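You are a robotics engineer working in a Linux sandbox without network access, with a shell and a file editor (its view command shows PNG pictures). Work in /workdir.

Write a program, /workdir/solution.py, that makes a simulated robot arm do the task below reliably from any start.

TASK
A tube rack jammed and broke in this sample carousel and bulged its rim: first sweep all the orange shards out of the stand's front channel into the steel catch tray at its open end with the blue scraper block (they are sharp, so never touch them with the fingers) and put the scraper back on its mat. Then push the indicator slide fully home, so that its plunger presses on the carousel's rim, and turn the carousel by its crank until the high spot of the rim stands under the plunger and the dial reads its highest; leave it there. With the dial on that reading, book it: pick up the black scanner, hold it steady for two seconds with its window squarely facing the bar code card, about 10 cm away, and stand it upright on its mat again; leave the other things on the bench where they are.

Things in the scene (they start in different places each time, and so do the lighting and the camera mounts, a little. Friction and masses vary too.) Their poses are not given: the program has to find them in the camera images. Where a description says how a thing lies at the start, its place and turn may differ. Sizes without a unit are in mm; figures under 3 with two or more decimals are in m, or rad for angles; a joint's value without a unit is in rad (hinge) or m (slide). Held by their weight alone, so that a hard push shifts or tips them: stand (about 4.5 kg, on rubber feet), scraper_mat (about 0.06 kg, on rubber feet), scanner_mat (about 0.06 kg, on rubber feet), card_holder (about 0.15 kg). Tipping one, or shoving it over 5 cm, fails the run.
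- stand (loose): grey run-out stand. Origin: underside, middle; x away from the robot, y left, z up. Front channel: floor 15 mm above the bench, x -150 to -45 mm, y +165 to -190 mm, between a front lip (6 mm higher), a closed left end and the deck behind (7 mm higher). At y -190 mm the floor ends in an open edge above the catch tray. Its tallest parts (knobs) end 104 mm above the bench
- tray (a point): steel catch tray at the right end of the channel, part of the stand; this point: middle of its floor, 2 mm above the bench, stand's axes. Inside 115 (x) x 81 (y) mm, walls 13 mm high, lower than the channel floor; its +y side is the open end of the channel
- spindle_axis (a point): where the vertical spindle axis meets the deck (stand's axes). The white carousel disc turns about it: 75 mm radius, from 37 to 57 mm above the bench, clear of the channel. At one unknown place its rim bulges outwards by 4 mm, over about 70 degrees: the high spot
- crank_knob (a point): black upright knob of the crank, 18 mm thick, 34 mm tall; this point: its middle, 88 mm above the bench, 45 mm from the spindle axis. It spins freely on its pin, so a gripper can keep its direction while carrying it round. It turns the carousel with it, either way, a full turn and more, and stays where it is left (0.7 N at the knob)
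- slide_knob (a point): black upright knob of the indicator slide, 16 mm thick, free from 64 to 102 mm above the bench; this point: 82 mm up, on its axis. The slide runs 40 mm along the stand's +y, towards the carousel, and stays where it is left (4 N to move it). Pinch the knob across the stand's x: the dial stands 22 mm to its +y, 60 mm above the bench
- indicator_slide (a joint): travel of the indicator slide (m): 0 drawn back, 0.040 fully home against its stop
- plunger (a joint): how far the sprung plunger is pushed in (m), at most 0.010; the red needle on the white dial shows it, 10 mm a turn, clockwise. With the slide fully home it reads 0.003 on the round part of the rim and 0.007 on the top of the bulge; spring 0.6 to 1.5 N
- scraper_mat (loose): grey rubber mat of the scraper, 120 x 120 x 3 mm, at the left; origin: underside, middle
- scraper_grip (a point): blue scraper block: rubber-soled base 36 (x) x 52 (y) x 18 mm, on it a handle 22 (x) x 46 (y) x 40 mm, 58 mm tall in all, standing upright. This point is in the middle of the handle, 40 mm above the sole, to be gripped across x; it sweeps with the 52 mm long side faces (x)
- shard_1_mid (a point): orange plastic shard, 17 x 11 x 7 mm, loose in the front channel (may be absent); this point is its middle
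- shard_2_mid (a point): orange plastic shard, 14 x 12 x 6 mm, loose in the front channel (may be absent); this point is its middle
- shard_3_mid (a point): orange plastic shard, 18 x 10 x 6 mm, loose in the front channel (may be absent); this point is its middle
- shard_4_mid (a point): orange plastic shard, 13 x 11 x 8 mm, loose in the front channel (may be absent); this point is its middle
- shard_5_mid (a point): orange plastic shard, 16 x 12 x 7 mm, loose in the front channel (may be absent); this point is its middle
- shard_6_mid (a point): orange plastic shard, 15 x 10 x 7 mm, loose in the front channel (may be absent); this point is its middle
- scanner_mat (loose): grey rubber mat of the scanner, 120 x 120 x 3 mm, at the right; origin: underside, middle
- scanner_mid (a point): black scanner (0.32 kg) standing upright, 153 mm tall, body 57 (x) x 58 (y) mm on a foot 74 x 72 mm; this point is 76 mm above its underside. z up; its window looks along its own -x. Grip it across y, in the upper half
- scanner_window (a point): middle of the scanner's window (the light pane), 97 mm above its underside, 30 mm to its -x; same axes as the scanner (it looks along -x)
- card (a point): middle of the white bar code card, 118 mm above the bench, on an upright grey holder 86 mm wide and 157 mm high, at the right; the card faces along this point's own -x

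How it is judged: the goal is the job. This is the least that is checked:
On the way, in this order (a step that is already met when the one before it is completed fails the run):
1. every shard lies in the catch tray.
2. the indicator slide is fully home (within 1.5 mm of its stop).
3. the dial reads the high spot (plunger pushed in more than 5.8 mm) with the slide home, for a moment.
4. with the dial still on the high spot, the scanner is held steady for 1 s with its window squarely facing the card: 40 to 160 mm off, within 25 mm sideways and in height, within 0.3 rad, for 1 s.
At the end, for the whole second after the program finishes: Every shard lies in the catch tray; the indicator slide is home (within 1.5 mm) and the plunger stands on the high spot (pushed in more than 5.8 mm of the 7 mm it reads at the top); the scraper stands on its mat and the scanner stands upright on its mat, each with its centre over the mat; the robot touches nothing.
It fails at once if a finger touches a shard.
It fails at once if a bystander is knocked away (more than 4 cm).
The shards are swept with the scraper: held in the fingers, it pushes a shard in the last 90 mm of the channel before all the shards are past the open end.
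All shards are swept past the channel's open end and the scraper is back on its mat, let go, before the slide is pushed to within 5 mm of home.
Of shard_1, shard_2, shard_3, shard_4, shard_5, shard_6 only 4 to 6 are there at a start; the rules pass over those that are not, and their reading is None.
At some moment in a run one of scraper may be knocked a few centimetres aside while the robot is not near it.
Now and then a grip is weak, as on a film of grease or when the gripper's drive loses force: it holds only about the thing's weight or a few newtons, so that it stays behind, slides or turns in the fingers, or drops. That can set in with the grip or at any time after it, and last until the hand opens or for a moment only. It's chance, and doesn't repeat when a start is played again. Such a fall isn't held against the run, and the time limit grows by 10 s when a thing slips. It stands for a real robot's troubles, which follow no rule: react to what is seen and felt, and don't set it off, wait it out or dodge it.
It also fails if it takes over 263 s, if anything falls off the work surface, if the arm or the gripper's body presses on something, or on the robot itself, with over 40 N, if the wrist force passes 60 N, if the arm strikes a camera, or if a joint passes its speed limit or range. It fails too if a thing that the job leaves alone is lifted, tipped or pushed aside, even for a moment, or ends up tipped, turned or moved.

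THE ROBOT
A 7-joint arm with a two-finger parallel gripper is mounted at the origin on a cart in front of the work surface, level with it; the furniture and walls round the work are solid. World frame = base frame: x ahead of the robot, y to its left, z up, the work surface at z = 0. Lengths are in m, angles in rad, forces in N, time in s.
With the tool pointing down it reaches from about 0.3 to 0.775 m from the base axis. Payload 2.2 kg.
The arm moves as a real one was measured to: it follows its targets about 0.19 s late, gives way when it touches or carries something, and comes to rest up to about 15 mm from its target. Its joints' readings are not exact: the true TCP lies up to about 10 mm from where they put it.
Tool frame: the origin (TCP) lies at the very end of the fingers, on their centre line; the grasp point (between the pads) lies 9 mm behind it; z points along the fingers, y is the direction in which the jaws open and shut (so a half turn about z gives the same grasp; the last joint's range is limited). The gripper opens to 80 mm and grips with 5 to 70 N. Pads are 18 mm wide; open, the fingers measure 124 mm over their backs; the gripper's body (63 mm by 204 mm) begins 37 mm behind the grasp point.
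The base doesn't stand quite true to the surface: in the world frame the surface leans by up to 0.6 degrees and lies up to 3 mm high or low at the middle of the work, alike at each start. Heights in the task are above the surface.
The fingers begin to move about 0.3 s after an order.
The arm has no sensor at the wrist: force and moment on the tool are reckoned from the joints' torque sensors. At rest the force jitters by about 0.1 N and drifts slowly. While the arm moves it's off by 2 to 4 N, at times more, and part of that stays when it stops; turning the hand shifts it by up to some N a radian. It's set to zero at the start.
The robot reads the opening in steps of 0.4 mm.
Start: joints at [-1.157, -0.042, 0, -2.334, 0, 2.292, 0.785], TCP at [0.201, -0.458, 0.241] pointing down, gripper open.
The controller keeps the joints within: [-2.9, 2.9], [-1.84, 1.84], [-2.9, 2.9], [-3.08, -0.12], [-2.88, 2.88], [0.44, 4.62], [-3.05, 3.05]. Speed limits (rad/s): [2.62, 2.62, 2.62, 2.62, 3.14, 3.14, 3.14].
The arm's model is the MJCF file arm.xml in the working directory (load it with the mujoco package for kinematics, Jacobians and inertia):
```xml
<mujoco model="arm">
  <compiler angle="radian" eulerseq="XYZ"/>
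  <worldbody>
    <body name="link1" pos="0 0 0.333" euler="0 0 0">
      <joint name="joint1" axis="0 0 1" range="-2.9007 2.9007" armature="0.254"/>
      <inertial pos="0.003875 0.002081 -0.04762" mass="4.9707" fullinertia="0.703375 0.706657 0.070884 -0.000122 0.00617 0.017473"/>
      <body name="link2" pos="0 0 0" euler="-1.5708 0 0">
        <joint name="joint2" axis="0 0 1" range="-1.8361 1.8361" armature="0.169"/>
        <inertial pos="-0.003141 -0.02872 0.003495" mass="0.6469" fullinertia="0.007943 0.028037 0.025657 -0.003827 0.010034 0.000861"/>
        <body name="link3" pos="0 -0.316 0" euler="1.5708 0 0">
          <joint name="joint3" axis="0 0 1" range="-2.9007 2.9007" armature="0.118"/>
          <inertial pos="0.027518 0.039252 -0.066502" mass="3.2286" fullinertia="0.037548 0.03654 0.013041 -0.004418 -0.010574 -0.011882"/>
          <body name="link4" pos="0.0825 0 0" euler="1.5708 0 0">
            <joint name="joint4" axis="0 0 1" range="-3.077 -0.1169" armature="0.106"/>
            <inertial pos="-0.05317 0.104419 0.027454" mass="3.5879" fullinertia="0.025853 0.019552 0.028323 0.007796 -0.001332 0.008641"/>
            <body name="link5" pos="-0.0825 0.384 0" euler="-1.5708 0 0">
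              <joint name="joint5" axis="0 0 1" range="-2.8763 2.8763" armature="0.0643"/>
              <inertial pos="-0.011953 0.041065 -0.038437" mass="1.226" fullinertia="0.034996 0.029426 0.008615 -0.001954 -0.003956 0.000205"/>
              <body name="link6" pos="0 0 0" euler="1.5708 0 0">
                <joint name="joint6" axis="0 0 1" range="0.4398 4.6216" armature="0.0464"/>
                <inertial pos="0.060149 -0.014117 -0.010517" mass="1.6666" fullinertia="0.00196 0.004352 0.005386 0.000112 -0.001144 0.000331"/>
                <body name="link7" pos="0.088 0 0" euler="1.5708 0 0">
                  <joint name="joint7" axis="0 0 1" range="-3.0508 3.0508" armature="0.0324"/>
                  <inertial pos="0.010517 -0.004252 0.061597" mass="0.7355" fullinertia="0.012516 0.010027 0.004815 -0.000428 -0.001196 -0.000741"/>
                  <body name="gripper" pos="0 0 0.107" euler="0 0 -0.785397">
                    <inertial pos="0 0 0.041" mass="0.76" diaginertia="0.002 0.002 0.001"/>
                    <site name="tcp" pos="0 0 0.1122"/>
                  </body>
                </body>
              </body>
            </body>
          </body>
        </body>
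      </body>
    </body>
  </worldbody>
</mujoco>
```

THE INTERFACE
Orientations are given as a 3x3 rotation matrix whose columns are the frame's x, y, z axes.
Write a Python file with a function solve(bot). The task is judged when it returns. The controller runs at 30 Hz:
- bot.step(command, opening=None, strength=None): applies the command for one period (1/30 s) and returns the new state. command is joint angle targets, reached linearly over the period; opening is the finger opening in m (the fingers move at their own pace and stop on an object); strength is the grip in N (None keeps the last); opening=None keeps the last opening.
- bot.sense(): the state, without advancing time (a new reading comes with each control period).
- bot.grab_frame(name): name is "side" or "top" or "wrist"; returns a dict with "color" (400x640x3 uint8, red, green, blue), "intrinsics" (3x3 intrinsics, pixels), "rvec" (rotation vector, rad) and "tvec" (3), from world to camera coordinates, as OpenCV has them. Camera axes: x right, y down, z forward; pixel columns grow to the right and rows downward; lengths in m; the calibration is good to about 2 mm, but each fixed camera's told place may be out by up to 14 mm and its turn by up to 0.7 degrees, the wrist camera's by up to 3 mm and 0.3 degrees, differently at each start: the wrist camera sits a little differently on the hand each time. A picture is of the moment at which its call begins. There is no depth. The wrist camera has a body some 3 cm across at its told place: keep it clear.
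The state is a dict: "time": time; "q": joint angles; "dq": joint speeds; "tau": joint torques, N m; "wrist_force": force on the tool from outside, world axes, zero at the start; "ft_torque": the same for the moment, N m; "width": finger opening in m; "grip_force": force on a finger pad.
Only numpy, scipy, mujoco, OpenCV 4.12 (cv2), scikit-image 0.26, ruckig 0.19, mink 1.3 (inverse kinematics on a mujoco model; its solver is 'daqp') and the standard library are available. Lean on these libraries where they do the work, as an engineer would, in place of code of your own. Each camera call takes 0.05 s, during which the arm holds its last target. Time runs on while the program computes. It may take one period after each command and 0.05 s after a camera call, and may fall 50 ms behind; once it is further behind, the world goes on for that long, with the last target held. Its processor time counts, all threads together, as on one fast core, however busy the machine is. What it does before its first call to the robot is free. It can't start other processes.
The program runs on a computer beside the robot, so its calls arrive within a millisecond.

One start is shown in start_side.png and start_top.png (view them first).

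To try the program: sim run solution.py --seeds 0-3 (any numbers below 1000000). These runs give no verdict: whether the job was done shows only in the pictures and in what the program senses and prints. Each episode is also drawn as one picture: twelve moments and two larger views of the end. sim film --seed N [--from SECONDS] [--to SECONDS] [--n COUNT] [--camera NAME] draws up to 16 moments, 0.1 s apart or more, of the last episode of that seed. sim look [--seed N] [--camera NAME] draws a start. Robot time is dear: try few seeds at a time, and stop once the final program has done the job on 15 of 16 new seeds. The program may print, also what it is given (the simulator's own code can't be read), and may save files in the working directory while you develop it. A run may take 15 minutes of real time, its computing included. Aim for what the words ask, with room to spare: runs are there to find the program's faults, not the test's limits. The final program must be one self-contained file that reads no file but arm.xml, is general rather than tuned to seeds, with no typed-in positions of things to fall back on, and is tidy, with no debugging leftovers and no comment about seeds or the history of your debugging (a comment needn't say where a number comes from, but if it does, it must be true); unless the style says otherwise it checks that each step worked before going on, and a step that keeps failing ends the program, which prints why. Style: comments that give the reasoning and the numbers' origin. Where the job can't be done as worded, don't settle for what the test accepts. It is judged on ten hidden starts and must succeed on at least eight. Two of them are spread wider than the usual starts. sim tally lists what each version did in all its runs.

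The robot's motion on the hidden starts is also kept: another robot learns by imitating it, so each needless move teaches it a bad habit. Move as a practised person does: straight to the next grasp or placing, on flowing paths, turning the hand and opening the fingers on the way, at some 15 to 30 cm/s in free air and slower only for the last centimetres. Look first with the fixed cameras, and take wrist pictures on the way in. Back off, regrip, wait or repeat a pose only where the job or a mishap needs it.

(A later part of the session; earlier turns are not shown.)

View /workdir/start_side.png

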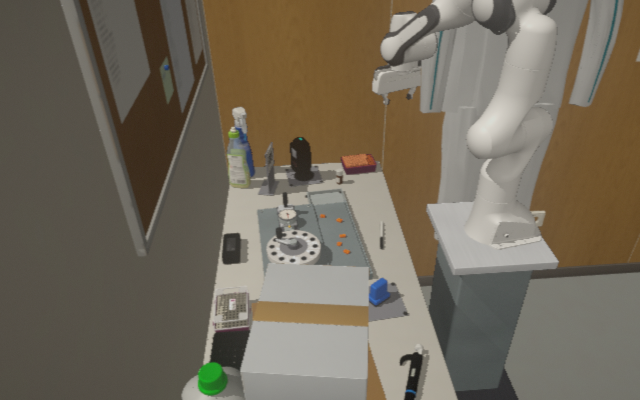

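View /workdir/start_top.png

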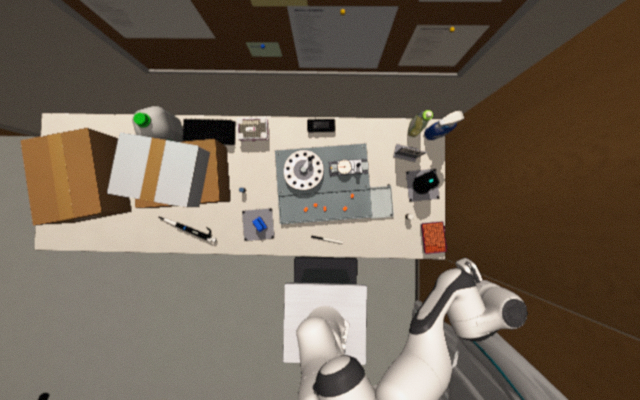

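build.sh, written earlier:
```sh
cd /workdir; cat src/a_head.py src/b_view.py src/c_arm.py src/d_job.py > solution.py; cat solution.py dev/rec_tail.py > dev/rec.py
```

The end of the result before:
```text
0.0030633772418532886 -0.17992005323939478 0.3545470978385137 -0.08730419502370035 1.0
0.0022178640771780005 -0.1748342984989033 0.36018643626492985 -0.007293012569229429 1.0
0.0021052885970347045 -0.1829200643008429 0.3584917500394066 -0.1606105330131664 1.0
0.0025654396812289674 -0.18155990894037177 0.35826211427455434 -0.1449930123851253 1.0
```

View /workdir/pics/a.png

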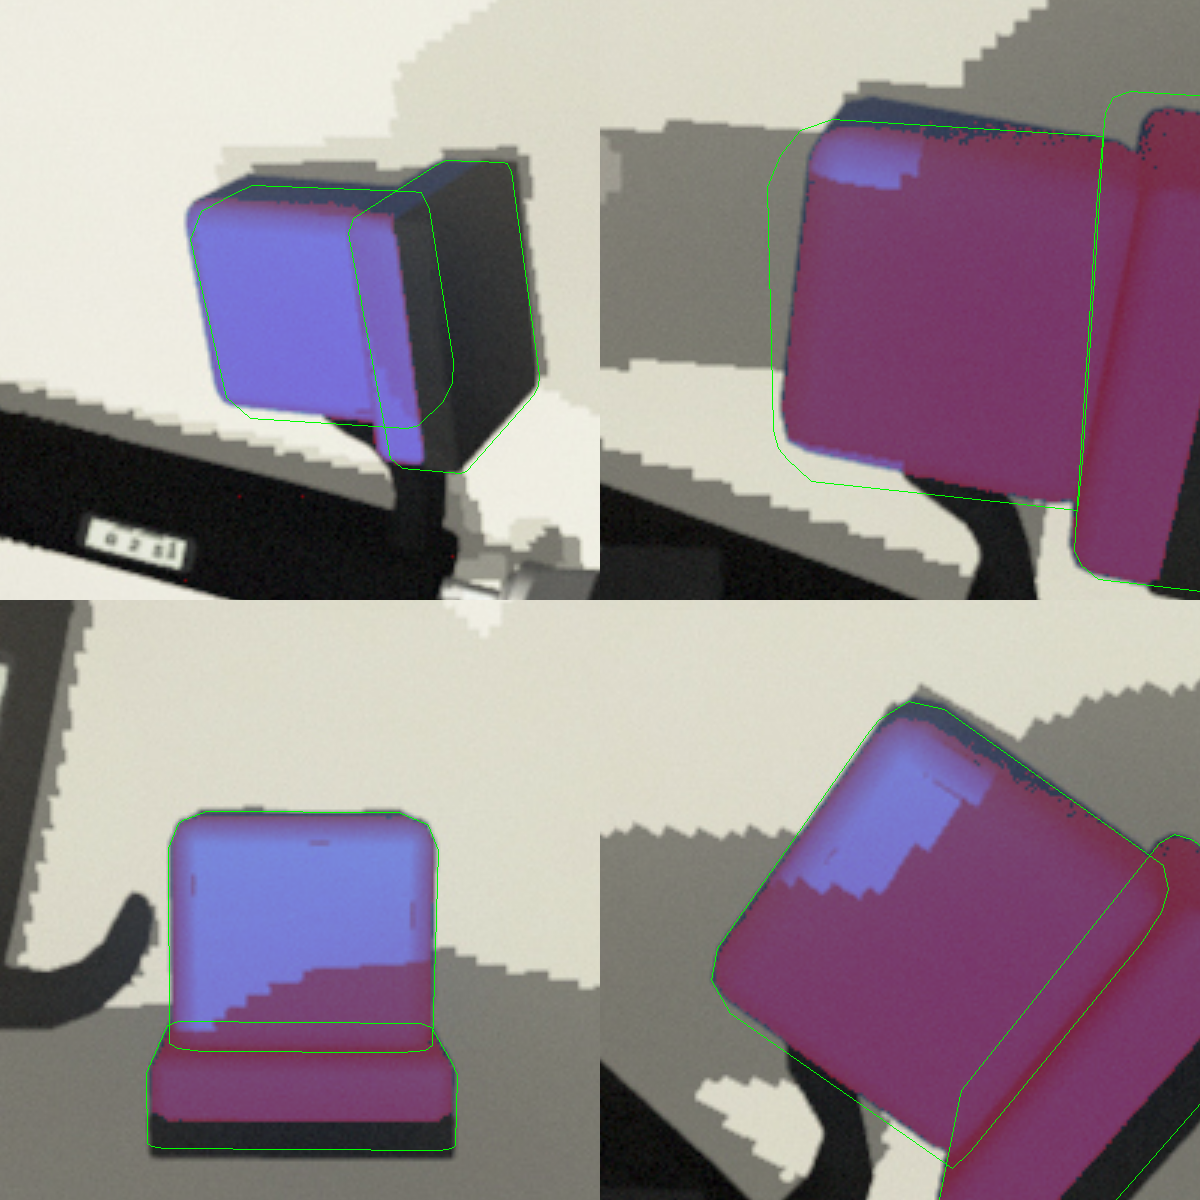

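```bash
cd /workdir && (cd dev && python - <<'E'
from ed import *
sub('b_view.py',('''TOPPLED_PARTS = tuple(toppled(part) for part in SCRAPER_PARTS)
''','''TOPPLED_PARTS = tuple(toppled(part) for part in SCRAPER_PARTS)
TOPPLED_SOLE = toppled(np.vstack([rectangle(-0.018, 0.018, -0.026, 0.026, z) for z in (0, SOLE)]))
'''))
between('b_view.py','    def misfit(pose, parts):','def blade_end','''    def misfit(pose, fallen):
        def placed(points):
            return place(points, pose + [0, 0, np.pi / 2]) + lift

        outside = np.minimum(*(outside_of(view.project(placed(part)), outline)
                               for part in (TOPPLED_PARTS if fallen else SCRAPER_PARTS)))
        if fallen:
            sole = placed(TOPPLED_SOLE)
            if (view.origin - sole[4]) @ (sole[0] - sole[4]) > 0:       # facing the camera, it hides blue
                outside = np.maximum(outside, -outside_of(view.project(sole), outline))
        return outside + 0.5            # the outline runs through the centres of its pixels

    def fit(start, fallen=False):
        """The mean misfit in m, and the result."""
        result = least_squares(misfit, start, args=[fallen], loss="soft_l1", x_scale=[0.01, 0.01, 0.3],
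                               xtol=1e-3, ftol=1e-3, max_nfev=12)
        x, y, yaw = result.x
        return np.mean(np.abs(result.fun)) * pixel, (x, y, wrap(yaw, np.pi), fallen * np.sign(np.cos(yaw)))

    best = fit(np.r_[centre, near[2]])
    # The patch's own long axis is the second guess, in case the block has been turned.
    if not view.from_wrist or best[0] > 0.0008:
        best = min(best, fit(np.r_[centre, long_axis(view.on_plane(patch, 0.035))]))
    global DBG
    # Toppled, its blue lies about 48 mm from its stance, and half as high.
    middle = view.on_plane(patch.mean(axis=0), lift[2] + 0.022)
    starts = [np.r_[middle - 0.048 * heading(yaw + np.pi / 2), yaw] for yaw in np.arange(12) * np.pi / 6]
    DBG = [best, fit(min(starts, key=lambda start: np.abs(misfit(start, True)).mean()), True)]
    best = min(DBG)
    return np.array(best[1]) if best[0] < (0.0018 if view.from_wrist else 0.005) else None


''')
sub('b_view.py',('''            is_round = min(axes) > 0.65 * max(axes) and abs(fill - 1) < 0.07
''','''            # Motion blur eats into a mark's front and back, down to half its width.
            is_round = min(axes) > 0.45 * max(axes) and abs(fill - 1) < 0.07
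'''))
E
) && sh dev/build.sh && python dev/t_tmp.py 2>&1 | sed 's/np.float64//g'
cat > dev/t_tmp2.py <<'E'
from load import *
import glob,warnings;warnings.simplefilter('ignore')
def fc(view,mode):
    angles = np.radians(np.arange(360))
    body = at_height(np.tile(0.007 * heading(np.arange(8) * np.pi / 4), (3, 1)),np.repeat([0.080, 0.090, 0.100], 8))
    points = at_height(SPINDLE + CRANK_RADIUS * heading(angles), 0)[:, None] + body
    g=255-view.sample(255 - view.grey, points).astype(float)
    light=g.mean(1) if mode==0 else np.sort(g,1)[:,-8:].mean(1) if mode==1 else g.mean(1)+g.std(1)*2
    d=np.argmin(light);far=np.abs(wrap(angles-angles[d]))>.6
    near = wrap(angles - angles[d]);usual=np.percentile(light,75);bottom = (np.abs(near) < 0.25) & (light < light[d] + 0.1 * (usual - light[d]))
    return angles[d]+near[bottom].mean(),light[d]/light[far].min(),light[d]/usual
def rd(view,k):
    o=View.tinted
    def t(s,c):
        r,g,b=cv2.split(s.color.astype(np.float32));return ((r>k*g+8)&(r-g>1.5*(g-b))&(r>45)).astype(np.uint8)
    if k: View.tinted=t
    d=read_dial(view,.04);View.tinted=o;return d
for f in glob.glob('data/run_*.pkl'):
    h=f[9:15];R,V=load(h);top=View.as_told(R['pics'][0][2]).seen_from(R['job']['stand']);c0=find_crank(top)
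    tt=[l['time'] for l in R['log'] if abs(l['grip_force']-30)<.5 and abs(l['width']-.018)<.002];tt=tt[0] if tt else 0
    around = at_height(SPINDLE + CRANK_RADIUS * heading(c0 + np.array([[-0.4], [0.4]])), 0.0)
    W=[v for v in V if 5<v.t<tt and in_clear_sight(v.project(around + [[0, 0, 0.075], [0, 0, KNOB_TOP]]), 10).all()]
    for m in (0,1,2): print(h,m,' '.join('%+.0f/%.2f/%.2f'%(np.degrees(wrap(a-c0)),b,c) for a,b,c in (fc(v,m) for v in [top]+W)))
    for k in (0,1.2,1.12): print('    dial',k,' '.join('%.1f:%.2f'%(v.t,d[1]*1e3) for v in V if v.t>15 and v.hand[2]>.07 and (d:=rd(v,k)) is not None))
E
python dev/t_tmp2.py
```

```text
39.5 up 5.76 ly 0.78 [-0.1783  0.3569 -0.0941  1.    ] 0.09649853400000019 [(0.8)]
39.9 up 5.86 ly 1.66 [-0.1771  0.3575 -0.0393  1.    ] 0.11211577900000025 [(1.7)]
40.2 up 3.54 ly 2.35 None 0.11180023899999991 [(2.3)]
40.3 up 2.77 ly 2.15 None 0.10101560600000026 [(2.1)]
40.6 up 3.99 ly 2.22 None 0.100620084 [(2.2)]
41.6 up 2.04 ly 2.13 None 0.08463791899999995 [(2.1)]
42.0 up 1.83 ly 2.24 None 0.12589303800000007 [(2.2)]
42.3 up 2.86 ly 2.33 None 0.09959052800000023 [(2.3)]
42.6 up 4.36 ly 2.11 None 0.1309738610000002 [(2.1)]
42.9 up 3.81 ly 2.15 None 0.1101400899999998 [(2.1)]
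43.2 up 3.21 ly 2.51 None 0.10636464700000037 [(2.5)]
44.6 up 3.82 ly 2.11 None 0.12838360699999996 [(2.1)]
45.0 up 3.81 ly 2.05 None 0.11246034199999944 [(2.1)]
45.3 up 4.31 ly 1.98 None 0.10437449800000032 [(2.0)]
45.6 up 4.28 ly 2.07 None 0.10791638599999942 [(2.1)]
45.9 up 3.31 ly 2.24 None 0.08368914699999941 [(2.2)]
46.1 up 3.38 ly 2.36 None 0.08843435099999919 [(2.4)]
46.5 up 4.19 ly 2.57 None 0.0918329 [(2.6)]
47.5 up 3.19 ly 2.28 None 0.08071032799999944 [(2.3)]
47.8 up 3.15 ly 2.18 None 0.07331880200000018 [(2.2)]
48.2 up 3.19 ly 2.26 None 0.08689822600000063 [(2.3)]
48.5 up 3.23 ly 2.22 None 0.06597734800000055 [(2.2)]
48.8 up 3.22 ly 2.20 None 0.08352694800000027 [(2.2)]
49.0 up 3.44 ly 2.35 None 0.07687055400000009 [(2.4)]
49.3 up 4.19 ly 2.54 None 0.08359474800000033 [(2.5)]
50.3 up 3.24 ly 2.23 None 0.07656427499999996 [(2.2)]
c08593 TOP ['0.0 up 1.14 ly 3.21', '21.6 up 1.43 ly 2.42', '40.6 up 1.41 ly 2.76']
   W ['3.6 up 0.26 ly 4.16']
35a7fd TOP ['0.0 up 0.90 ly 3.03', '2.7 up 0.90 ly 2.82', '23.2 up 1.29 ly 3.05', '24.9 up 1.28 ly 3.08', '30.6 up 0.35 ly 3.59', '51.8 up 0.51 ly 3.56']
   W ['3.3 up 0.25 ly 2.23', '3.6 up 0.23 ly 3.99']
391661 TOP ['0.0 up 2.32 ly 3.65', '7.0 up 2.47 ly 3.69', '23.8 up 2.80 ly 4.06', '44.0 up 2.82 ly 2.91']
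   W ['3.6 up 0.28 ly 3.31', '3.6 up 0.39 ly 3.44', '4.0 up 1.06 ly 3.83']
495bea TOP ['0.0 up 0.91 ly 3.32', '18.4 up 1.30 ly 3.54']
   W ['2.6 up 0.40 ly 1.45', '2.9 up 0.43 ly 2.77', '3.3 up 0.22 ly 2.78', '3.6 up 0.21 ly 3.81']
739b94 TOP ['0.0 up 1.05 ly 2.31', '21.4 up 0.79 ly 2.44', '25.3 up 0.79 ly 2.44', '28.7 up 0.82 ly 2.54', '32.1 up 0.76 ly 2.39']
   W ['3.3 up 0.49 ly 3.57', '3.6 up 0.24 ly 2.94', '3.9 up 0.20 ly 3.87']
70e914 TOP ['0.0 up 1.08 ly 2.44', '19.4 up 1.09 ly 3.03', '35.5 up 1.81 ly 3.79', '37.5 up 1.91 ly 3.92']
   W ['3.6 up 0.98 ly 3.85', '4.0 up 0.17 ly 3.80']
a33b1f TOP ['0.0 up 1.22 ly 3.09', '22.1 up 1.06 ly 3.87']
   W ['3.6 up 0.19 ly 3.60', '4.9 up 0.18 ly 3.20']
799514 TOP ['0.0 up 1.22 ly 2.44', '3.0 up 4.55 ly 3.77', '18.2 up 1.22 ly 3.00', '41.2 up 1.18 ly 2.79']
   W ['3.6 up 0.60 ly 2.47', '4.0 up 0.24 ly 3.74']
83e327 TOP ['0.0 up 1.66 ly 3.14', '17.1 up 1.21 ly 3.21', '33.2 up 1.21 ly 3.21']
   W ['3.6 up 0.20 ly 3.99']
a198ca TOP ['0.0 up 1.69 ly 3.90', '19.1 up 1.85 ly 3.73', '43.2 up 2.03 ly 3.42']
   W ['3.3 up 0.33 ly 1.91', '3.6 up 0.26 ly 4.37']
39e9db TOP ['0.0 up 1.04 ly 3.54', '19.4 up 1.20 ly 3.21', '37.0 up 1.58 ly 1.81', '39.6 up 1.61 ly 1.83', '44.7 up 2.54 ly 3.10']
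   W ['3.6 up 0.31 ly 3.67', '4.0 up 0.22 ly 4.26']
78e5c3 TOP ['0.0 up 0.87 ly 3.03', '19.9 up 1.36 ly 2.08']
   W ['3.6 up 0.19 ly 3.96']
c08593 0 +0/0.49/0.44 -2/0.25/0.13
c08593 1 +0/0.51/0.51 -2/0.23/0.17
c08593 2 +0/0.57/0.53 -2/0.23/0.16
    dial 0 20.9:-0.02 21.2:-0.02 21.5:-0.02 23.8:2.75 24.1:2.76 24.4:2.75 24.7:2.76 28.9:6.65 29.2:6.65
    dial 1.2 20.9:-0.02 21.2:-0.03 21.5:-0.02 23.8:2.75 24.1:2.75 24.4:2.75 24.7:2.76 28.9:6.65 29.2:6.65
    dial 1.12 20.9:-0.03 21.2:-0.02 21.5:-0.02 23.8:2.75 24.1:2.75 24.4:2.75 24.7:2.76 28.9:6.65 29.2:6.65
35a7fd 0 +0/0.44/0.39 +3/0.21/0.07
35a7fd 1 +1/0.47/0.46 +3/0.16/0.08
35a7fd 2 +0/0.53/0.47 +2/0.14/0.08
    dial 0 22.7:-0.02 23.0:-0.03 23.3:-0.03 23.6:-0.03 23.9:-0.02 24.3:-0.02 24.6:4.97 30.1:-0.03 30.4:-0.02 32.8:2.76 33.1:2.76 33.4:2.75 33.8:2.76 38.0:6.69 38.3:6.68
    dial 1.2 22.7:-0.02 23.0:-0.02 23.3:-0.03 23.6:-0.03 23.9:-0.03 24.3:-0.02 24.6:4.97 30.1:-0.02 30.4:-0.02 32.8:2.76 33.1:2.76 33.4:2.76 33.8:2.75 38.0:6.69 38.3:6.68
    dial 1.12 22.7:-0.02 23.0:-0.02 23.3:-0.04 23.6:-0.03 23.9:-0.03 24.3:-0.02 24.6:4.98 30.1:-0.02 30.4:-0.02 32.8:2.76 33.1:2.76 33.4:2.76 33.8:2.76 38.0:6.69 38.3:6.68
391661 0 +0/0.55/0.51 -2/0.75/0.32 -2/0.76/0.32 -1/0.72/0.31 -1/0.51/0.34 -149/0.99/0.44 -150/0.75/0.26 -2/0.73/0.32 -1/0.69/0.32 -154/0.85/0.28
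391661 1 +0/0.59/0.58 -0/0.57/0.28 -0/0.57/0.29 -0/0.56/0.28 -1/0.45/0.31 -146/0.97/0.47 -149/0.82/0.28 -1/0.56/0.28 +0/0.54/0.27 -155/0.86/0.21
391661 2 +0/0.65/0.60 -0/0.50/0.24 -0/0.49/0.24 -0/0.49/0.23 -1/0.43/0.29 -149/0.99/0.45 -150/0.84/0.30 -1/0.46/0.23 -0/0.45/0.23 -154/0.86/0.18
    dial 0 23.1:4.95 23.4:-0.02 26.0:2.76 26.3:2.77 26.6:2.77 35.7:6.65 36.0:6.65
    dial 1.2 22.8:4.86 23.1:4.94 23.4:-0.02 26.0:2.76 26.3:2.76 26.6:2.77 35.7:6.65 36.0:6.65
    dial 1.12 22.8:4.89 23.1:4.95 23.4:-0.02 26.0:2.76 26.3:2.76 26.6:2.76 33.2:6.32 35.7:6.66 36.0:6.65 36.4:6.61
495bea 0 +0/0.41/0.32 +7/0.15/0.10
495bea 1 +2/0.46/0.43 +7/0.12/0.11
495bea 2 +2/0.53/0.47 +7/0.11/0.09
    dial 0 17.0:4.98 17.4:-0.03 19.4:2.78 20.0:2.76 20.3:2.76 20.6:2.76 20.9:2.75 25.2:6.69 25.5:6.71
    dial 1.2 17.0:4.95 17.4:-0.02 19.4:2.78 20.0:2.76 20.3:2.76 20.6:2.76 20.9:2.75 25.2:6.69 25.5:6.68
    dial 1.12 17.0:4.95 17.4:-0.03 19.4:2.78 20.0:2.76 20.3:2.76 20.6:2.76 20.9:2.76 25.2:6.68 25.5:6.68
739b94 0 +0/0.34/0.30
739b94 1 +2/0.39/0.37
739b94 2 +2/0.46/0.39
    dial 0 19.8:-0.02 20.1:-0.02 22.5:2.79 23.2:2.76 23.6:2.76 23.9:2.76 24.2:2.76 25.9:2.78 26.7:2.76 27.0:2.76 27.3:2.76 27.6:2.76 29.3:2.78 30.1:2.76 30.4:2.76 30.8:2.76 31.1:2.76 32.7:2.78
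    dial 1.2 19.8:-0.02 20.1:-0.02 22.5:2.78 23.2:2.76 23.6:2.76 23.9:2.76 24.2:2.76 25.9:2.77 26.7:2.76 27.0:2.76 27.3:2.76 27.6:2.76 29.3:2.78 30.1:2.76 30.4:2.76 30.8:2.76 31.1:2.76 32.7:2.77
    dial 1.12 19.8:-0.02 20.1:-0.01 22.5:2.78 23.2:2.76 23.6:2.76 23.9:2.76 24.2:2.76 25.9:2.78 26.7:2.76 27.0:2.76 27.3:2.76 27.6:2.76 29.3:2.78 30.1:2.76 30.4:2.76 30.8:2.76 31.1:2.76 32.7:2.78
70e914 0 +0/0.50/0.43 +3/0.14/0.08
70e914 1 +1/0.55/0.55 +2/0.13/0.08
70e914 2 +1/0.62/0.56 +2/0.12/0.08
    dial 0 18.9:-0.02 19.2:-0.03 21.1:2.77 21.7:2.75 22.0:2.76 22.3:2.75 22.6:2.76 26.6:6.69 26.9:6.69
    dial 1.2 18.9:-0.01 19.2:-0.03 21.1:2.77 21.7:2.76 22.0:2.76 22.3:2.76 22.6:2.75 26.6:6.69 26.9:6.69
    dial 1.12 18.9:-0.02 19.2:-0.03 21.1:2.77 21.7:2.76 22.0:2.75 22.3:2.75 22.6:2.76 26.6:6.69 26.9:6.69
a33b1f 0 +0/0.42/0.38 +2/0.45/0.25
a33b1f 1 +1/0.49/0.49 +2/0.33/0.22
a33b1f 2 +0/0.57/0.51 +2/0.28/0.19
    dial 0 20.9:-0.02 21.2:-0.03 22.9:2.77 23.6:2.75 23.9:2.75 24.2:2.75 24.5:2.76 28.7:6.67 29.0:6.67
    dial 1.2 20.9:-0.02 21.2:-0.03 22.9:2.77 23.6:2.75 23.9:2.75 24.2:2.75 24.5:2.76 28.7:6.67 29.0:6.68
    dial 1.12 20.9:-0.03 21.2:-0.03 22.9:2.77 23.6:2.75 23.9:2.76 24.2:2.75 24.5:2.76 28.7:6.68 29.0:6.68
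799514 0 +0/0.42/0.39 +2/0.69/0.35
799514 1 +1/0.50/0.50 +2/0.52/0.32
799514 2 +1/0.57/0.53 +2/0.45/0.27
    dial 0 17.7:-0.01 18.0:-0.03 20.4:2.75 20.7:2.76 21.0:2.76 25.4:6.68
    dial 1.2 17.7:-0.01 18.0:-0.03 20.4:2.75 20.7:2.75 21.0:2.76 21.3:2.76 25.4:6.69
    dial 1.12 17.7:-0.01 18.0:-0.03 20.4:2.76 20.7:2.75 21.0:2.76 21.3:2.76 25.4:6.69
83e327 0 +0/0.47/0.43 -2/0.15/0.10
83e327 1 -0/0.52/0.51 -2/0.13/0.08
83e327 2 -1/0.57/0.53 -2/0.11/0.07
    dial 0 16.7:-0.02 17.0:-0.02 18.7:2.77 19.4:2.76 19.7:2.76 20.0:2.76 20.3:2.77 24.1:6.69 24.5:6.69
    dial 1.2 16.7:-0.02 17.0:-0.01 18.7:2.77 19.4:2.76 19.7:2.76 20.0:2.76 20.3:2.77 24.1:6.70 24.5:6.69
    dial 1.12 16.7:-0.02 17.0:-0.02 18.7:2.77 19.4:2.76 19.7:2.76 20.0:2.76 20.3:2.76 24.1:6.70 24.5:6.69
a198ca 0 +0/0.47/0.42 +0/0.29/0.16
a198ca 1 +0/0.52/0.51 +1/0.27/0.16
a198ca 2 +0/0.61/0.54 +1/0.26/0.15
    dial 0 18.4:-0.03 18.8:-0.02 19.1:-0.02 21.4:2.76 21.7:2.75 22.0:2.75 22.4:2.76 26.7:6.71 27.0:6.70
    dial 1.2 18.4:-0.02 18.8:-0.02 19.1:-0.02 21.4:2.76 21.7:2.76 22.0:2.75 22.4:2.76 26.7:6.69 27.0:6.70
    dial 1.12 18.4:-0.03 18.8:-0.03 19.1:-0.02 21.4:2.76 21.7:2.76 22.0:2.75 22.4:2.75 26.7:6.69 27.0:6.69
39e9db 0 +0/0.44/0.41 -1/0.69/0.38
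39e9db 1 -2/0.51/0.51 +0/0.56/0.31
39e9db 2 -1/0.59/0.54 +0/0.44/0.25
    dial 0 18.7:-0.02 19.0:-0.02 19.3:-0.03 21.7:2.76 22.0:2.76 22.3:2.76 22.6:2.76 26.8:6.69 27.1:6.68 31.6:6.69 31.9:6.69 32.2:6.69 32.6:6.69 32.9:6.69 33.2:6.69 33.5:6.69 33.8:6.69 34.1:6.69 38.2:6.69
    dial 1.2 18.7:-0.02 19.0:-0.02 19.3:-0.02 21.7:2.75 22.0:2.75 22.3:2.76 22.6:2.76 26.8:6.69 27.1:6.69 31.6:6.69 31.9:6.68 32.2:6.68 32.6:6.68 32.9:6.68 33.2:6.68 33.5:6.69 33.8:6.68 34.1:6.69 38.2:6.68
    dial 1.12 18.7:-0.02 19.0:-0.02 19.3:-0.02 21.7:2.76 22.0:2.76 22.3:2.76 22.6:2.76 26.8:6.69 27.1:6.69 31.6:6.69 31.9:6.68 32.2:6.69 32.6:6.69 32.9:6.69 33.2:6.68 33.5:6.68 33.8:6.68 34.1:6.69 38.2:6.69
78e5c3 0 +0/0.48/0.43 -1/0.23/0.10
78e5c3 1 -1/0.52/0.51 -0/0.17/0.07
78e5c3 2 -0/0.60/0.54 -0/0.15/0.07
    dial 0 18.4:4.98 18.7:-0.02 19.0:-0.04 20.8:2.77 21.5:2.76 21.8:2.76 22.1:2.76 22.4:2.76 26.6:6.65 27.0:6.63
    dial 1.2 18.4:4.97 18.7:-0.03 19.0:-0.02 20.8:2.77 21.5:2.76 21.8:2.76 22.1:2.76 22.4:2.76 26.6:6.65 27.0:6.63
    dial 1.12 18.4:4.96 18.7:-0.02 19.0:-0.02 20.8:2.77 21.5:2.76 21.8:2.76 22.1:2.75 22.4:2.75 26.6:6.65 27.0:6.63
```

```bash
cd /workdir && cat > dev/t_tmp.py <<'E'
from load import *
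import glob
G=find_scraper.__globals__
R,V=load('39e9db');near=np.r_[R['job']['mat'][:2],0];LY=[v for v in V if v.t>39.3][::2]
TL=[View.as_told(f).seen_from(R['job']['stand']) for n,s,f in R['pics'] if n=='top' and 36<s['time']<41]
UP=[];TU=[]
for h in 'c08593 35a7fd 391661 495bea 70e914 799514 83e327 a198ca 39e9db'.split():
    R,V=load(h);m=np.r_[R['job']['mat'][:2],0];UP+=[(v,m) for v in V if 3.4<v.t<4.1 and v.width>.045][-1:]
    TU+=[(View.as_told(f).seen_from(R['job']['stand']),m) for n,s,f in R['pics'] if n=='top' and (s['time']<1 or 17<s['time']<25)][:2]
def go(v,m):
    G['DBG']=None;find_scraper(v,m,.2);return G['DBG']
for S in (.003,.005,.006,.007,.008):
    G['SCRAPER_PARTS']=(rounded_box(SCRAPER_BASE,S,.003),SCRAPER_PARTS[1]);G['TOPPLED_PARTS']=[toppled(p) for p in G['SCRAPER_PARTS']];G['TOPPLED_SOLE']=toppled(np.vstack([rectangle(-0.018, 0.018, -0.026, 0.026, z) for z in (0, S)]))
    D=[go(v,near) for v in LY];print(S,'ly',np.round([d[1][0]*1e3 for d in D],1),np.std([d[1][1][:3] for d in D],0))
    D=[go(*a) for a in UP];print('   up',np.round([d[0][0]*1e3 for d in D],2),np.mean([d[0][1][:2] for d in D],0))
    print('   top ly',[(round(d[0][0]*1e3,1),round(d[1][0]*1e3,1)) for v in TL if (d:=go(v,near))],'up',[(round(d[0][0]*1e3,1),round(d[1][0]*1e3,1)) for a in TU if (d:=go(*a))])
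E
python dev/t_tmp.py | sed 's/np.float64//g'
```

```text
0.003 ly [0.8 2.3 2.2 2.2 2.1 2.5 2.1 2.1 2.4 2.3 2.3 2.2 2.5] [0.0027 0.001  0.054 ]
   up [0.26 0.23 1.06 0.21 0.17 0.24 0.2  0.26 0.22] [-0.1911  0.277 ]
   top ly [((1.6), (1.8)), ((1.6), (1.8))] up [((1.1), (3.2)), ((0.9), (3.0)), ((2.3), (3.6)), ((0.9), (3.3)), ((1.3), (3.5)), ((1.1), (2.4)), ((1.1), (3.0)), ((1.2), (2.4)), ((1.2), (3.0)), ((1.7), (3.1)), ((1.2), (3.2)), ((1.7), (3.9)), ((1.8), (3.7)), ((1.0), (3.5)), ((1.2), (3.2))]
0.005 ly [0.5 2.8 1.7 1.7 1.5 1.9 1.5 1.5 1.7 1.7 1.7 1.6 1.9] [0.0058 0.0272 0.0649]
   up [0.21 0.27 1.11 0.25 0.24 0.22 0.23 0.29 0.22] [-0.1907  0.277 ]
   top ly [((1.8), (3.7)), ((1.7), (3.7))] up [((1.1), (2.8)), ((0.9), (2.9)), ((2.2), (2.9)), ((0.9), (2.5)), ((1.2), (2.5)), ((1.0), (2.4)), ((1.0), (2.4)), ((1.2), (2.5)), ((1.2), (2.6)), ((1.6), (3.0)), ((1.1), (2.7)), ((1.6), (3.7)), ((1.7), (3.4)), ((1.0), (3.0)), ((1.1), (2.8))]
0.006 ly [0.4 2.6 1.4 1.3 1.2 1.5 1.1 1.2 1.4 1.4 1.4 1.3 1.5] [0.0054 0.0275 0.0488]
   up [0.22 0.31 1.14 0.29 0.28 0.22 0.27 0.33 0.24] [-0.1905  0.277 ]
   top ly [((1.8), (3.5)), ((1.8), (3.4))] up [((1.1), (2.2)), ((0.9), (2.7)), ((2.1), (2.9)), ((0.9), (2.6)), ((1.2), (3.7)), ((1.0), (4.0)), ((0.9), (4.0)), ((1.2), (2.4)), ((1.1), (4.0)), ((1.5), (2.8)), ((1.1), (2.7)), ((1.5), (3.0)), ((1.7), (3.3)), ((1.0), (3.0)), ((1.1), (3.9))]
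0.007 ly [0.6 2.4 1.1 1.1 0.9 1.2 0.8 0.9 1.1 1.  1.1 1.  1.1] [0.005  0.0278 0.0362]
   up [0.26 0.36 1.18 0.33 0.32 0.23 0.31 0.4  0.27] [-0.1903  0.2769]
   top ly [((1.8), (3.2)), ((1.8), (3.2))] up [((1.0), (2.2)), ((0.9), (2.2)), ((2.1), (2.3)), ((0.9), (3.8)), ((1.1), (3.7)), ((1.0), (1.8)), ((0.8), (4.1)), ((1.1), (4.1)), ((1.1), (3.8)), ((1.5), (2.9)), ((1.1), (3.9)), ((1.5), (4.2)), ((1.6), (3.6)), ((1.0), (3.9)), ((1.1), (3.8))]
0.008 ly [1.1 2.2 0.8 0.8 0.7 0.8 0.5 0.7 0.7 0.7 0.8 0.7 0.8] [0.0046 0.0282 0.0252]
   up [0.31 0.41 1.21 0.38 0.36 0.27 0.36 0.46 0.32] [-0.1901  0.2769]
   top ly [((1.9), (2.9)), ((1.9), (2.1))] up [((1.0), (2.2)), ((0.9), (2.2)), ((2.0), (4.3)), ((0.9), (3.7)), ((1.1), (3.6)), ((1.0), (3.2)), ((0.7), (3.8)), ((1.1), (4.0)), ((1.1), (3.7)), ((1.4), (2.3)), ((1.0), (3.8)), ((1.4), (4.0)), ((1.6), (3.5)), ((0.9), (3.9)), ((1.1), (3.8))]
```

```bash
cd /workdir && cat > dev/t_tmp2.py <<'E'
from load import *
R,V=load('39e9db');LY=[v for v in V if v.t>39.3]
O=[]
for v in LY:
    r,g,b=cv2.split(v.color.astype(np.float32));m=(b>1.25*g+5).astype(np.uint8);m=cv2.morphologyEx(m,cv2.MORPH_CLOSE,np.ones((3,3),np.uint8))
    o=max(cv2.findContours(m,cv2.RETR_EXTERNAL,cv2.CHAIN_APPROX_NONE)[0],key=len)[:,0];o=o[in_clear_sight(o)];O.append(o[::max(1,len(o)//60)])
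def model(p):
    x,y,yaw,S,tilt,lift=p
    T=lambda P:place((P-[.018,0,.018])@rotation([0,tilt,0]).T+[.036,0,0],(x,y,yaw+np.pi/2))+[0,0,lift]
    return T(rounded_box(SCRAPER_BASE,S,.003)),T(SCRAPER_PARTS[1]),T(np.vstack([rectangle(-0.018, 0.018, -0.026, 0.026, z) for z in (0, S)]))
def res(p):
    a,b,s=model(p);out=[]
    for v,o in zip(LY,O):
        d=np.minimum(outside_of(v.project(a),o),outside_of(v.project(b),o))
        if (v.origin-s[4])@(s[0]-s[4])>0: d=np.maximum(d,-outside_of(v.project(s),o))
        out.append((d+.5)*np.linalg.norm(v.origin-a[0])/v.intrinsics[0,0]*1e3)
    return out
r=least_squares(lambda p:np.concatenate(res(p)),[-.182,.358,-.15,.006,1.745,0],loss='soft_l1',f_scale=.5,x_scale=[.01,.01,.3,.005,.1,.005]);print(r.x,np.degrees(r.x[4]),np.round([np.abs(x).mean() for x in res(r.x)],1))
I=[]
for k in (1,4,11,17):
    v=LY[k];im=cv2.resize(v.color,None,fx=3,fy=3)
    for p,c in zip(model(r.x),((0,255,0),(255,255,0),(255,0,0))):
        q=v.project(p);cv2.polylines(im,[cv2.convexHull(((q+.5)*3).astype(np.int32))],True,c)
    for o in O[k]: cv2.circle(im,tuple(int(a) for a in o*3+1),2,(255,255,255))
    c=(O[k].mean(0)*3).astype(int).clip(300,[1620,900]);I.append(im[c[1]-300:c[1]+300,c[0]-300:c[0]+300])
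save('a',grid(I,2))
E
python dev/t_tmp2.py
```

View /workdir/pics/a.png

```text
[-0.1824  0.3578 -0.1426  0.0074  1.7266 -0.0005] 98.92559757816117 [0.4 0.6 0.6 0.4 0.4 0.4 0.4 0.4 0.3 0.3 0.3 0.3 0.3 0.4 0.3 0.2 0.2 0.3 0.3 0.3 0.4 0.3 0.3 0.3 0.3 0.3]
```

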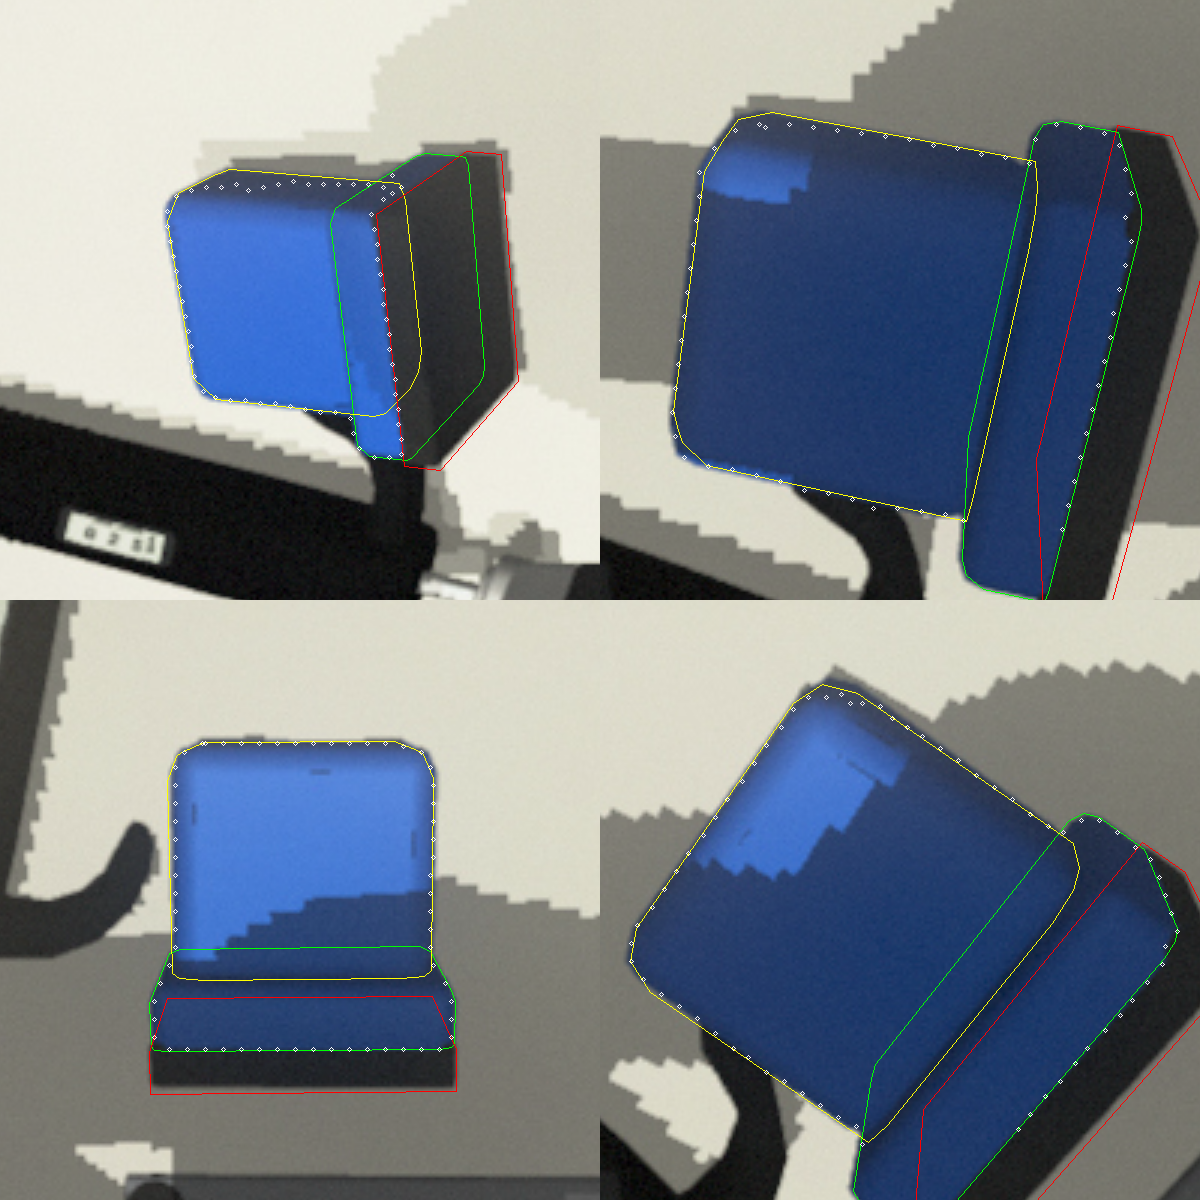

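```bash
cd /workdir && (cd dev && python - <<'E'
from ed import *
between('b_view.py','    global DBG','    return np.array(best[1])','''    # Only the wrist camera is fine enough to tell a toppled block; its blue lies 48 mm from its stance.
    if view.from_wrist and best[0] > 0.0012:
        middle = view.on_plane(patch.mean(axis=0), ground + 0.022)
        starts = [np.r_[middle - 0.048 * heading(yaw + np.pi / 2), yaw] for yaw in np.arange(12) * np.pi / 6]
        starts.sort(key=lambda start: np.abs(misfit(start, True)).mean())
        best = min([best] + [fit(start, True) for start in starts[:2]])
''')
sub('b_view.py',('SOLE = 0.003','SOLE = 0.0065'),
('    lift = [0, 0, FLOOR_Z if in_channel(centre) else MAT_Z]\n','    ground = FLOOR_Z if in_channel(centre) else MAT_Z / 2   # mat or bench: either is near enough\n'),
('[0, 0, np.pi / 2]) + lift','[0, 0, np.pi / 2]) + [0, 0, ground]'),
('''            mask = (b > 1.5 * r + 10) & (b > 1.4 * g)
''','''            mask = (b > 1.3 * r + 10) & (b > 1.25 * g + 5)
'''),
('''        elif colour == "red":
            mask = (r > 1.7 * g + 10) & (r > 1.7 * b + 10) & (g < 1.5 * b + 8) & (r > 45)''','''        elif colour == "red":           # down to the pink that motion blur makes of the needle
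            mask = (r > 1.12 * g + 8) & (r - g > 1.5 * (g - b)) & (r > 45)'''),
('''"""Mask of one vivid colour.''','''"""Mask of one colour.'''))
between('b_view.py','def find_crank(view):','    # The darkest stretch','''def find_crank(view, near=0.0, reach=np.pi):
    """The crank's angle: where on its circle a black upright cylinder is seen; None if nowhere."""
    angles = np.radians(np.arange(360))
    body = at_height(np.tile(0.007 * heading(np.arange(8) * np.pi / 4), (3, 1)),
                     np.repeat([0.080, 0.090, 0.100], 8))
    points = at_height(SPINDLE + CRANK_RADIUS * heading(angles), 0)[:, None] + body
    grey = 255 - view.sample(255 - view.grey, points)       # unseen counts as white
    light = grey.mean(axis=1) + grey.std(axis=1)            # the knob is evenly dark, the holes are not
    darkest = np.argmin(np.where(np.abs(wrap(angles - near)) <= reach, light, np.inf))
    usual = np.percentile(light, 75)
    if light[darkest] > 0.75 * usual:
        return None
''')
sub('b_view.py',('''    near = wrap(angles - angles[darkest])
    bottom = (np.abs(near) < 0.25) & (light < light[darkest] + 0.1 * (usual - light[darkest]))
    return angles[darkest] + near[bottom].mean()''','''    beside = wrap(angles - angles[darkest])
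    bottom = (np.abs(beside) < 0.25) & (light < light[darkest] + 0.1 * (usual - light[darkest]))
    return angles[darkest] + beside[bottom].mean()'''))
sub('d_job.py',
('found = find_crank(view)\n        if found is None or','found = find_crank(view, self.crank, 0.4)\n        if found is None or'),
('OPENING, FULL_OPENING = 0.052, 0.080','OPENING, FULL_OPENING = 0.052, 0.080\nASTRIDE = 0.066                         # leaves the toppled scraper room to swing up between the fingers'),
('''def holder_points(card):''','''def plan_righting(scraper, ground):
    """Hand poses that roll the toppled scraper back onto its sole.

    One fingertip bears on the upper side of the base, 10 mm from the sole, and draws it round the
    sole's lower edge. From 54 degrees on, the block's weight does the rest; the arc goes on to 74.
    It is planned 5 mm low, which gives the few newtons that make the pad hold.
    """
    x, y, yaw, side = scraper
    width, inset = SCRAPER_BASE[0], 0.010
    angles = np.radians(np.linspace(0, 74, 7))
    # The pad's corner, from the sole's lower edge. At first the block leans 10 degrees past level.
    along = np.r_[-0.0065 - inset, width * np.sin(angles) - inset * np.cos(angles), 0.046]
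    up = np.r_[0.0386, width * np.cos(angles) + inset * np.sin(angles), 0.019]
    up -= np.r_[[0.005] * 6, 0.0025, 0, 0]
    left = side * (HALF_THICK - along + ASTRIDE / 2)
    return np.c_[[x, y] + left[:, None] * heading(yaw + np.pi / 2), ground + up, np.full(len(up), yaw)]


def holder_points(card):'''),
('''            x, y, yaw = self.scraper
            return np.array([x, y, self.scraper_ground(self.scraper) + SCRAPER_GRIP_Z, yaw])
''','''            x, y, yaw, side = self.scraper
            ground = self.scraper_ground(self.scraper)
            arm.grip(ASTRIDE if side else OPENING)
            if side:
                return plan_righting(self.scraper, ground)[0] + [0, 0, 0.010, 0]
            return np.array([x, y, ground + SCRAPER_GRIP_Z, yaw])
'''),
('''        for _ in range(TRIES):
            arm.grip(OPENING)
            bow = np.zeros(2)''','''        for _ in range(TRIES + 2):      # standing it up again may take some of these
            bow = np.zeros(2)'''),
('''            if self.home_in(arrival, enter_z, locate) and self.close(40, SCRAPER_HANDLE[0]):
''','''            reached = self.home_in(arrival, enter_z, locate)
            if reached and self.scraper[3]:
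                self.right_scraper()
            elif reached and self.close(40, SCRAPER_HANDLE[0]):
'''),
('''could not pick up the scraper: it is not standing upright and free")
''','''could not get the scraper upright and into the fingers")

    def right_scraper(self):
        """From just above the toppled scraper, roll it onto its sole."""
        print("the scraper has toppled")
        arm = self.arm
        way = plan_righting(self.scraper, self.scraper_ground(self.scraper))
        self.play(arm.move(*way[0], speed=0.05, start=arm.end - 0.2).end)
        arm.yielding, arm.push = np.array([0, 0, 1]), np.array([0, 0, -2.0])
        arm.add(Stroke.through(way - way[0], 0.05))
        self.play()
        arm.yielding, arm.push = np.zeros(3), np.zeros(3)
        self.scraper[3] = 0
'''),
('''            if found is None and far and np''','''            if found is None and far and np'''),
('self.scraper = np.array([x, y, yaw])\n        self.look_for','self.scraper = np.array([x, y, yaw, 0])\n        self.look_for'),
('''        """It may be knocked aside at any time. The mat's edge is 60 mm from its middle."""''','''        """It may be knocked aside at any time.

        The mat's edge is 60 mm from its middle. Across the block the limit is tighter, since toppling,
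        which the top camera can't see, moves it 48 mm that way.
        """'''),
('np.r_[self.mat[:2], 0] if found is None else found','np.r_[self.mat[:2], 0, 0] if found is None else found'),
('self.off_mat_middle(found) < 0.052:','self.off_mat_middle(found) < 0.052 and abs(found[1] - self.mat[1]) < 0.042:'),
('print("the scraper is off its mat")','print("the scraper has been knocked aside")'),
('''            if find_scraper(self.wrist_view(), self.mat, 0.045) is None:
''','''            found = find_scraper(self.wrist_view(), self.mat, 0.045)
            if found is None or found[3]:
'''),
('''            dial = read_dial(view, SLIDE_TRAVEL)
            return dial is not None
''','''            dial = read_dial(view, SLIDE_TRAVEL)
            # With the needle's 0.25 mm shortfall, this is within 0.25 mm of the very top.
            return dial is not None and dial[1] > DIAL_HIGH - 0.0005
'''),
('''                if not self.play(arrival - 0.6, look):
                    arrival = None
                    look(self.look_down_on(HUB[:2] + [0, 0.020], OVER_SCANNER))
                # With the needle's 0.25 mm shortfall, this is within 0.25 mm of the very top.
                if dial is not None and dial[1] > DIAL_HIGH - 0.0005:
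''','''                high = self.play(arrival - 0.9, look)
                if not high:
                    arrival, high = None, look(self.look_down_on(HUB[:2] + [0, 0.020], OVER_SCANNER))
                if high:
'''))
between('c_arm.py','    @classmethod\n    def bowed','    def at(self, time):','''    @classmethod
    def through(cls, points, speed):
        """A smooth curve through displacements that start from zero, run at an even pace."""
        steps = np.linalg.norm(np.diff(points[:, :3], axis=0), axis=1) + 1e-9
        curve = CubicSpline(np.r_[0, np.cumsum(steps)] / steps.sum(), points)
        return cls(points[-1], speed, curve, steps.sum())

    @classmethod
    def bowed(cls, shift, bow, speed):
        """A parabola whose middle lies `bow` (x, y) off the straight line."""
        shares = np.linspace(0, 1, 40)[:, None]
        return cls.through(shares * shift + 4 * shares * (1 - shares) * np.r_[bow, 0, 0], speed)

''')
E
) && sh dev/build.sh && cat > dev/t_tmp.py <<'E'
from load import *
import glob,time,warnings;warnings.simplefilter('ignore')
R,V=load('39e9db');near=np.r_[R['job']['mat'][:2],0]
for v in [v for v in V if v.t>39.3][:14]:
    t=time.process_time();print(round(v.t,1),find_scraper(v,near,.2),round(time.process_time()-t,3))
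print(plan_righting([0,0,0,1],0))
for f in glob.glob('data/run_*.pkl'):
    h=f[9:15];R,V=load(h);near=np.r_[R['job']['mat'][:2],0];T=[View.as_told(f).seen_from(R['job']['stand']) for n,s,f in R['pics'] if n=='top']
    print(h,'TOP',[find_scraper(v,near,.2) for v in (T[0],T[-1])],'crank',round(find_crank(T[0]),2))
    print('   W',[r for v in V if v.t<5 and v.width>.045 and (r:=find_scraper(v,near,.2)) is not None][-2:])
    v=[v for v in V if .02<v.width<.0235][0];print('   off',[round(1e3*((v.on_plane(blade_end(v),v.hand[2]-SCRAPER_GRIP_Z+S)-v.hand[:2])@heading(v.hand[3])-HALF_BLADE),1) for S in (.003,SOLE)])
    # calibration replay
    told=View.as_told(R['pics'][0][2]);c=Calibration(*find_stand(told));n=[]
    for k,s,fr in R['pics']:
        if k=='wrist' and s['time']<3.7: c.observe(fr,s);n.append(c.marks_used)
    l=[l for l in R['log'] if l['time']>4][0];a=c.hand(l['q']);c.state=R['log'][-1]['cal'];print('   cal',n,((a-c.hand(l['q']))*1e3).round(1))
E
python dev/t_tmp.py | sed 's/np.float64//g;s/array//g'
```

```text
39.5 [-0.1807  0.3558 -0.1211  1.    ] 0.183
39.9 None 0.134
40.2 [-0.181   0.3576 -0.1144  1.    ] 0.116
40.3 [-0.1806  0.3578 -0.1127  1.    ] 0.125
40.6 [-0.1803  0.3583 -0.1119  1.    ] 0.122
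41.6 [-0.1805  0.358  -0.1105  1.    ] 0.19
42.0 [-0.1809  0.3583 -0.1169  1.    ] 0.199
42.3 [-0.1811  0.3582 -0.1173  1.    ] 0.118
42.6 [-0.1815  0.3583 -0.1284  1.    ] 0.118
42.9 [-0.1814  0.3586 -0.1264  1.    ] 0.136
43.2 [-0.1819  0.3586 -0.1328  1.    ] 0.131
44.6 [-0.1827  0.3584 -0.1575  1.    ] 0.125
45.0 [-0.1824  0.3584 -0.1536  1.    ] 0.184
45.3 [-0.1826  0.3582 -0.1554  1.    ] 0.128
[[0.     0.0675 0.0336 0.    ]
 [0.     0.061  0.031  0.    ]
 [0.     0.0531 0.0323 0.    ]
 [0.     0.0451 0.0319 0.    ]
 [0.     0.0373 0.0298 0.    ]
 [0.     0.0302 0.026  0.    ]
 [0.     0.0241 0.0234 0.    ]
 [0.     0.0192 0.0195 0.    ]
 [0.     0.005  0.019  0.    ]]
c08593 TOP [([-0.1986,  0.2625, -0.2699,  0.    ]), ([-0.219 ,  0.3215, -0.0359,  0.    ])] crank 0.13
   W [([-0.1963,  0.2616, -0.2844,  0.    ])]
   off [(-0.8), (0.7)]
   cal [0, 0, 0, 0, 0, 0, 8, 17, 22, 23, 23] [ 0.6 -0.4  1.2  1. ]
35a7fd TOP [([-0.1226,  0.2411, -0.2283,  0.    ]), ([-0.1207,  0.26  , -0.0127,  0.    ])] crank 5.68
   W [([-0.1215,  0.2414, -0.2213,  0.    ]), ([-0.1218,  0.2411, -0.2358,  0.    ])]
   off [(-1.0), (0.5)]
   cal [0, 0, 0, 0, 0, 0, 10, 20, 26, 27, 27] [ 0.5 -1.4  1.2  2.4]
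391661 TOP [([-0.266 ,  0.259 ,  0.1055,  0.    ]), ([-0.2084,  0.252 , -0.0643,  0.    ])] crank 0.68
   W [([-0.2632,  0.2787,  0.1651,  0.    ]), ([-0.2619,  0.2767,  0.153 ,  0.    ])]
   off [(-1.4), (0.1)]
   cal [0, 0, 0, 0, 0, 0, 6, 11, 11, 11, 11, 11] [ 4.7  0.2  2.4 -6.8]
495bea TOP [([-0.1739,  0.2717,  0.5855,  0.    ]), ([-0.1702,  0.2556, -0.0089,  0.    ])] crank 0.04
   W [([-0.1733,  0.2717,  0.6015,  0.    ]), ([-0.1727,  0.27  ,  0.5916,  0.    ])]
   off [(1.3), (2.7)]
   cal [0, 0, 0, 0, 0, 6, 13, 18, 21, 22, 22] [ 1.7  0.9  1.7 -0.1]
739b94 TOP [([-0.2554,  0.288 ,  0.4232,  0.    ]), ([-0.2524,  0.2847,  0.033 ,  0.    ])] crank 0.38
   W [([-0.2538,  0.286 ,  0.4093,  0.    ]), ([-0.254 ,  0.285 ,  0.4003,  0.    ])]
   off [(2.0), (3.4)]
   cal [0, 0, 0, 0, 0, 0, 6, 12, 13, 13, 13] [1.2 0.1 1.4 2.4]
70e914 TOP [([-0.2468,  0.2945,  0.3276,  0.    ]), None] crank 5.64
   W [([-0.2473,  0.2954,  0.2929,  0.    ]), ([-0.247 ,  0.294 ,  0.2984,  0.    ])]
   off [(2.1), (3.5)]
   cal [0, 0, 0, 0, 0, 0, 7, 14, 18, 18, 18] [-1.2  0.5  0.7  2. ]
a33b1f TOP [([-0.2362,  0.2815, -0.2461,  0.    ]), ([-0.2236,  0.2756, -0.0254,  0.    ])] crank 0.13
   W [([-0.2387,  0.2814, -0.23  ,  0.    ]), ([-0.2381,  0.2811, -0.2297,  0.    ])]
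   off [(0.2), (1.6)]
   cal [0, 0, 0, 0, 0, 6, 15, 21, 22, 22, 22] [ 0.4 -0.4  0.6  2.5]
799514 TOP [([-0.2135,  0.3074,  0.0977,  0.    ]), ([-0.2027,  0.3094,  0.0003,  0.    ])] crank 0.3
   W [([-0.2142,  0.3069,  0.0946,  0.    ]), ([-0.2137,  0.3056,  0.0878,  0.    ])]
   off [(-0.3), (1.1)]
   cal [0, 0, 0, 0, 0, 5, 15, 23, 28, 28, 28] [ 0.8 -0.6  1.7 -0.1]
83e327 TOP [([-0.1911,  0.2877, -0.1063,  0.    ]), ([-0.1949,  0.2748,  0.0002,  0.    ])] crank 0.04
   W [([-0.1899,  0.287 , -0.1221,  0.    ])]
   off [(1.8), (3.2)]
   cal [0, 0, 0, 0, 0, 7, 17, 23, 24, 24, 24] [ 1.6 -2.6  1.5  3.6]
a198ca TOP [([-0.1605,  0.2849, -0.6266,  0.    ]), ([-0.1495,  0.3221,  0.111 ,  0.    ])] crank 0.51
   W [([-0.1585,  0.2844, -0.65  ,  0.    ]), ([-0.1583,  0.2842, -0.6403,  0.    ])]
   off [(-0.8), (0.7)]
   cal [0, 0, 0, 0, 0, 0, 10, 21, 28, 29, 29] [ 0.7 -1.9  1.3  2.5]
39e9db TOP [([-0.1562,  0.2742, -0.5217,  0.    ]), None] crank 0.49
   W [([-0.1578,  0.2732, -0.5001,  0.    ]), ([-0.1577,  0.2729, -0.5008,  0.    ])]
   off [(-1.6), (-0.2)]
   cal [0, 0, 0, 0, 0, 0, 10, 21, 29, 30, 30] [1.3 0.2 0.9 3.3]
78e5c3 TOP [([-0.1918,  0.269 , -0.0658,  0.    ]), ([-0.1815,  0.2801,  0.0166,  0.    ])] crank 5.84
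   W [([-0.1903,  0.2684, -0.0386,  0.    ])]
   off [(1.7), (3.1)]
   cal [0, 0, 0, 0, 0, 0, 7, 15, 19, 19, 19] [ 1.3 -0.2  1.4 -1. ]
```

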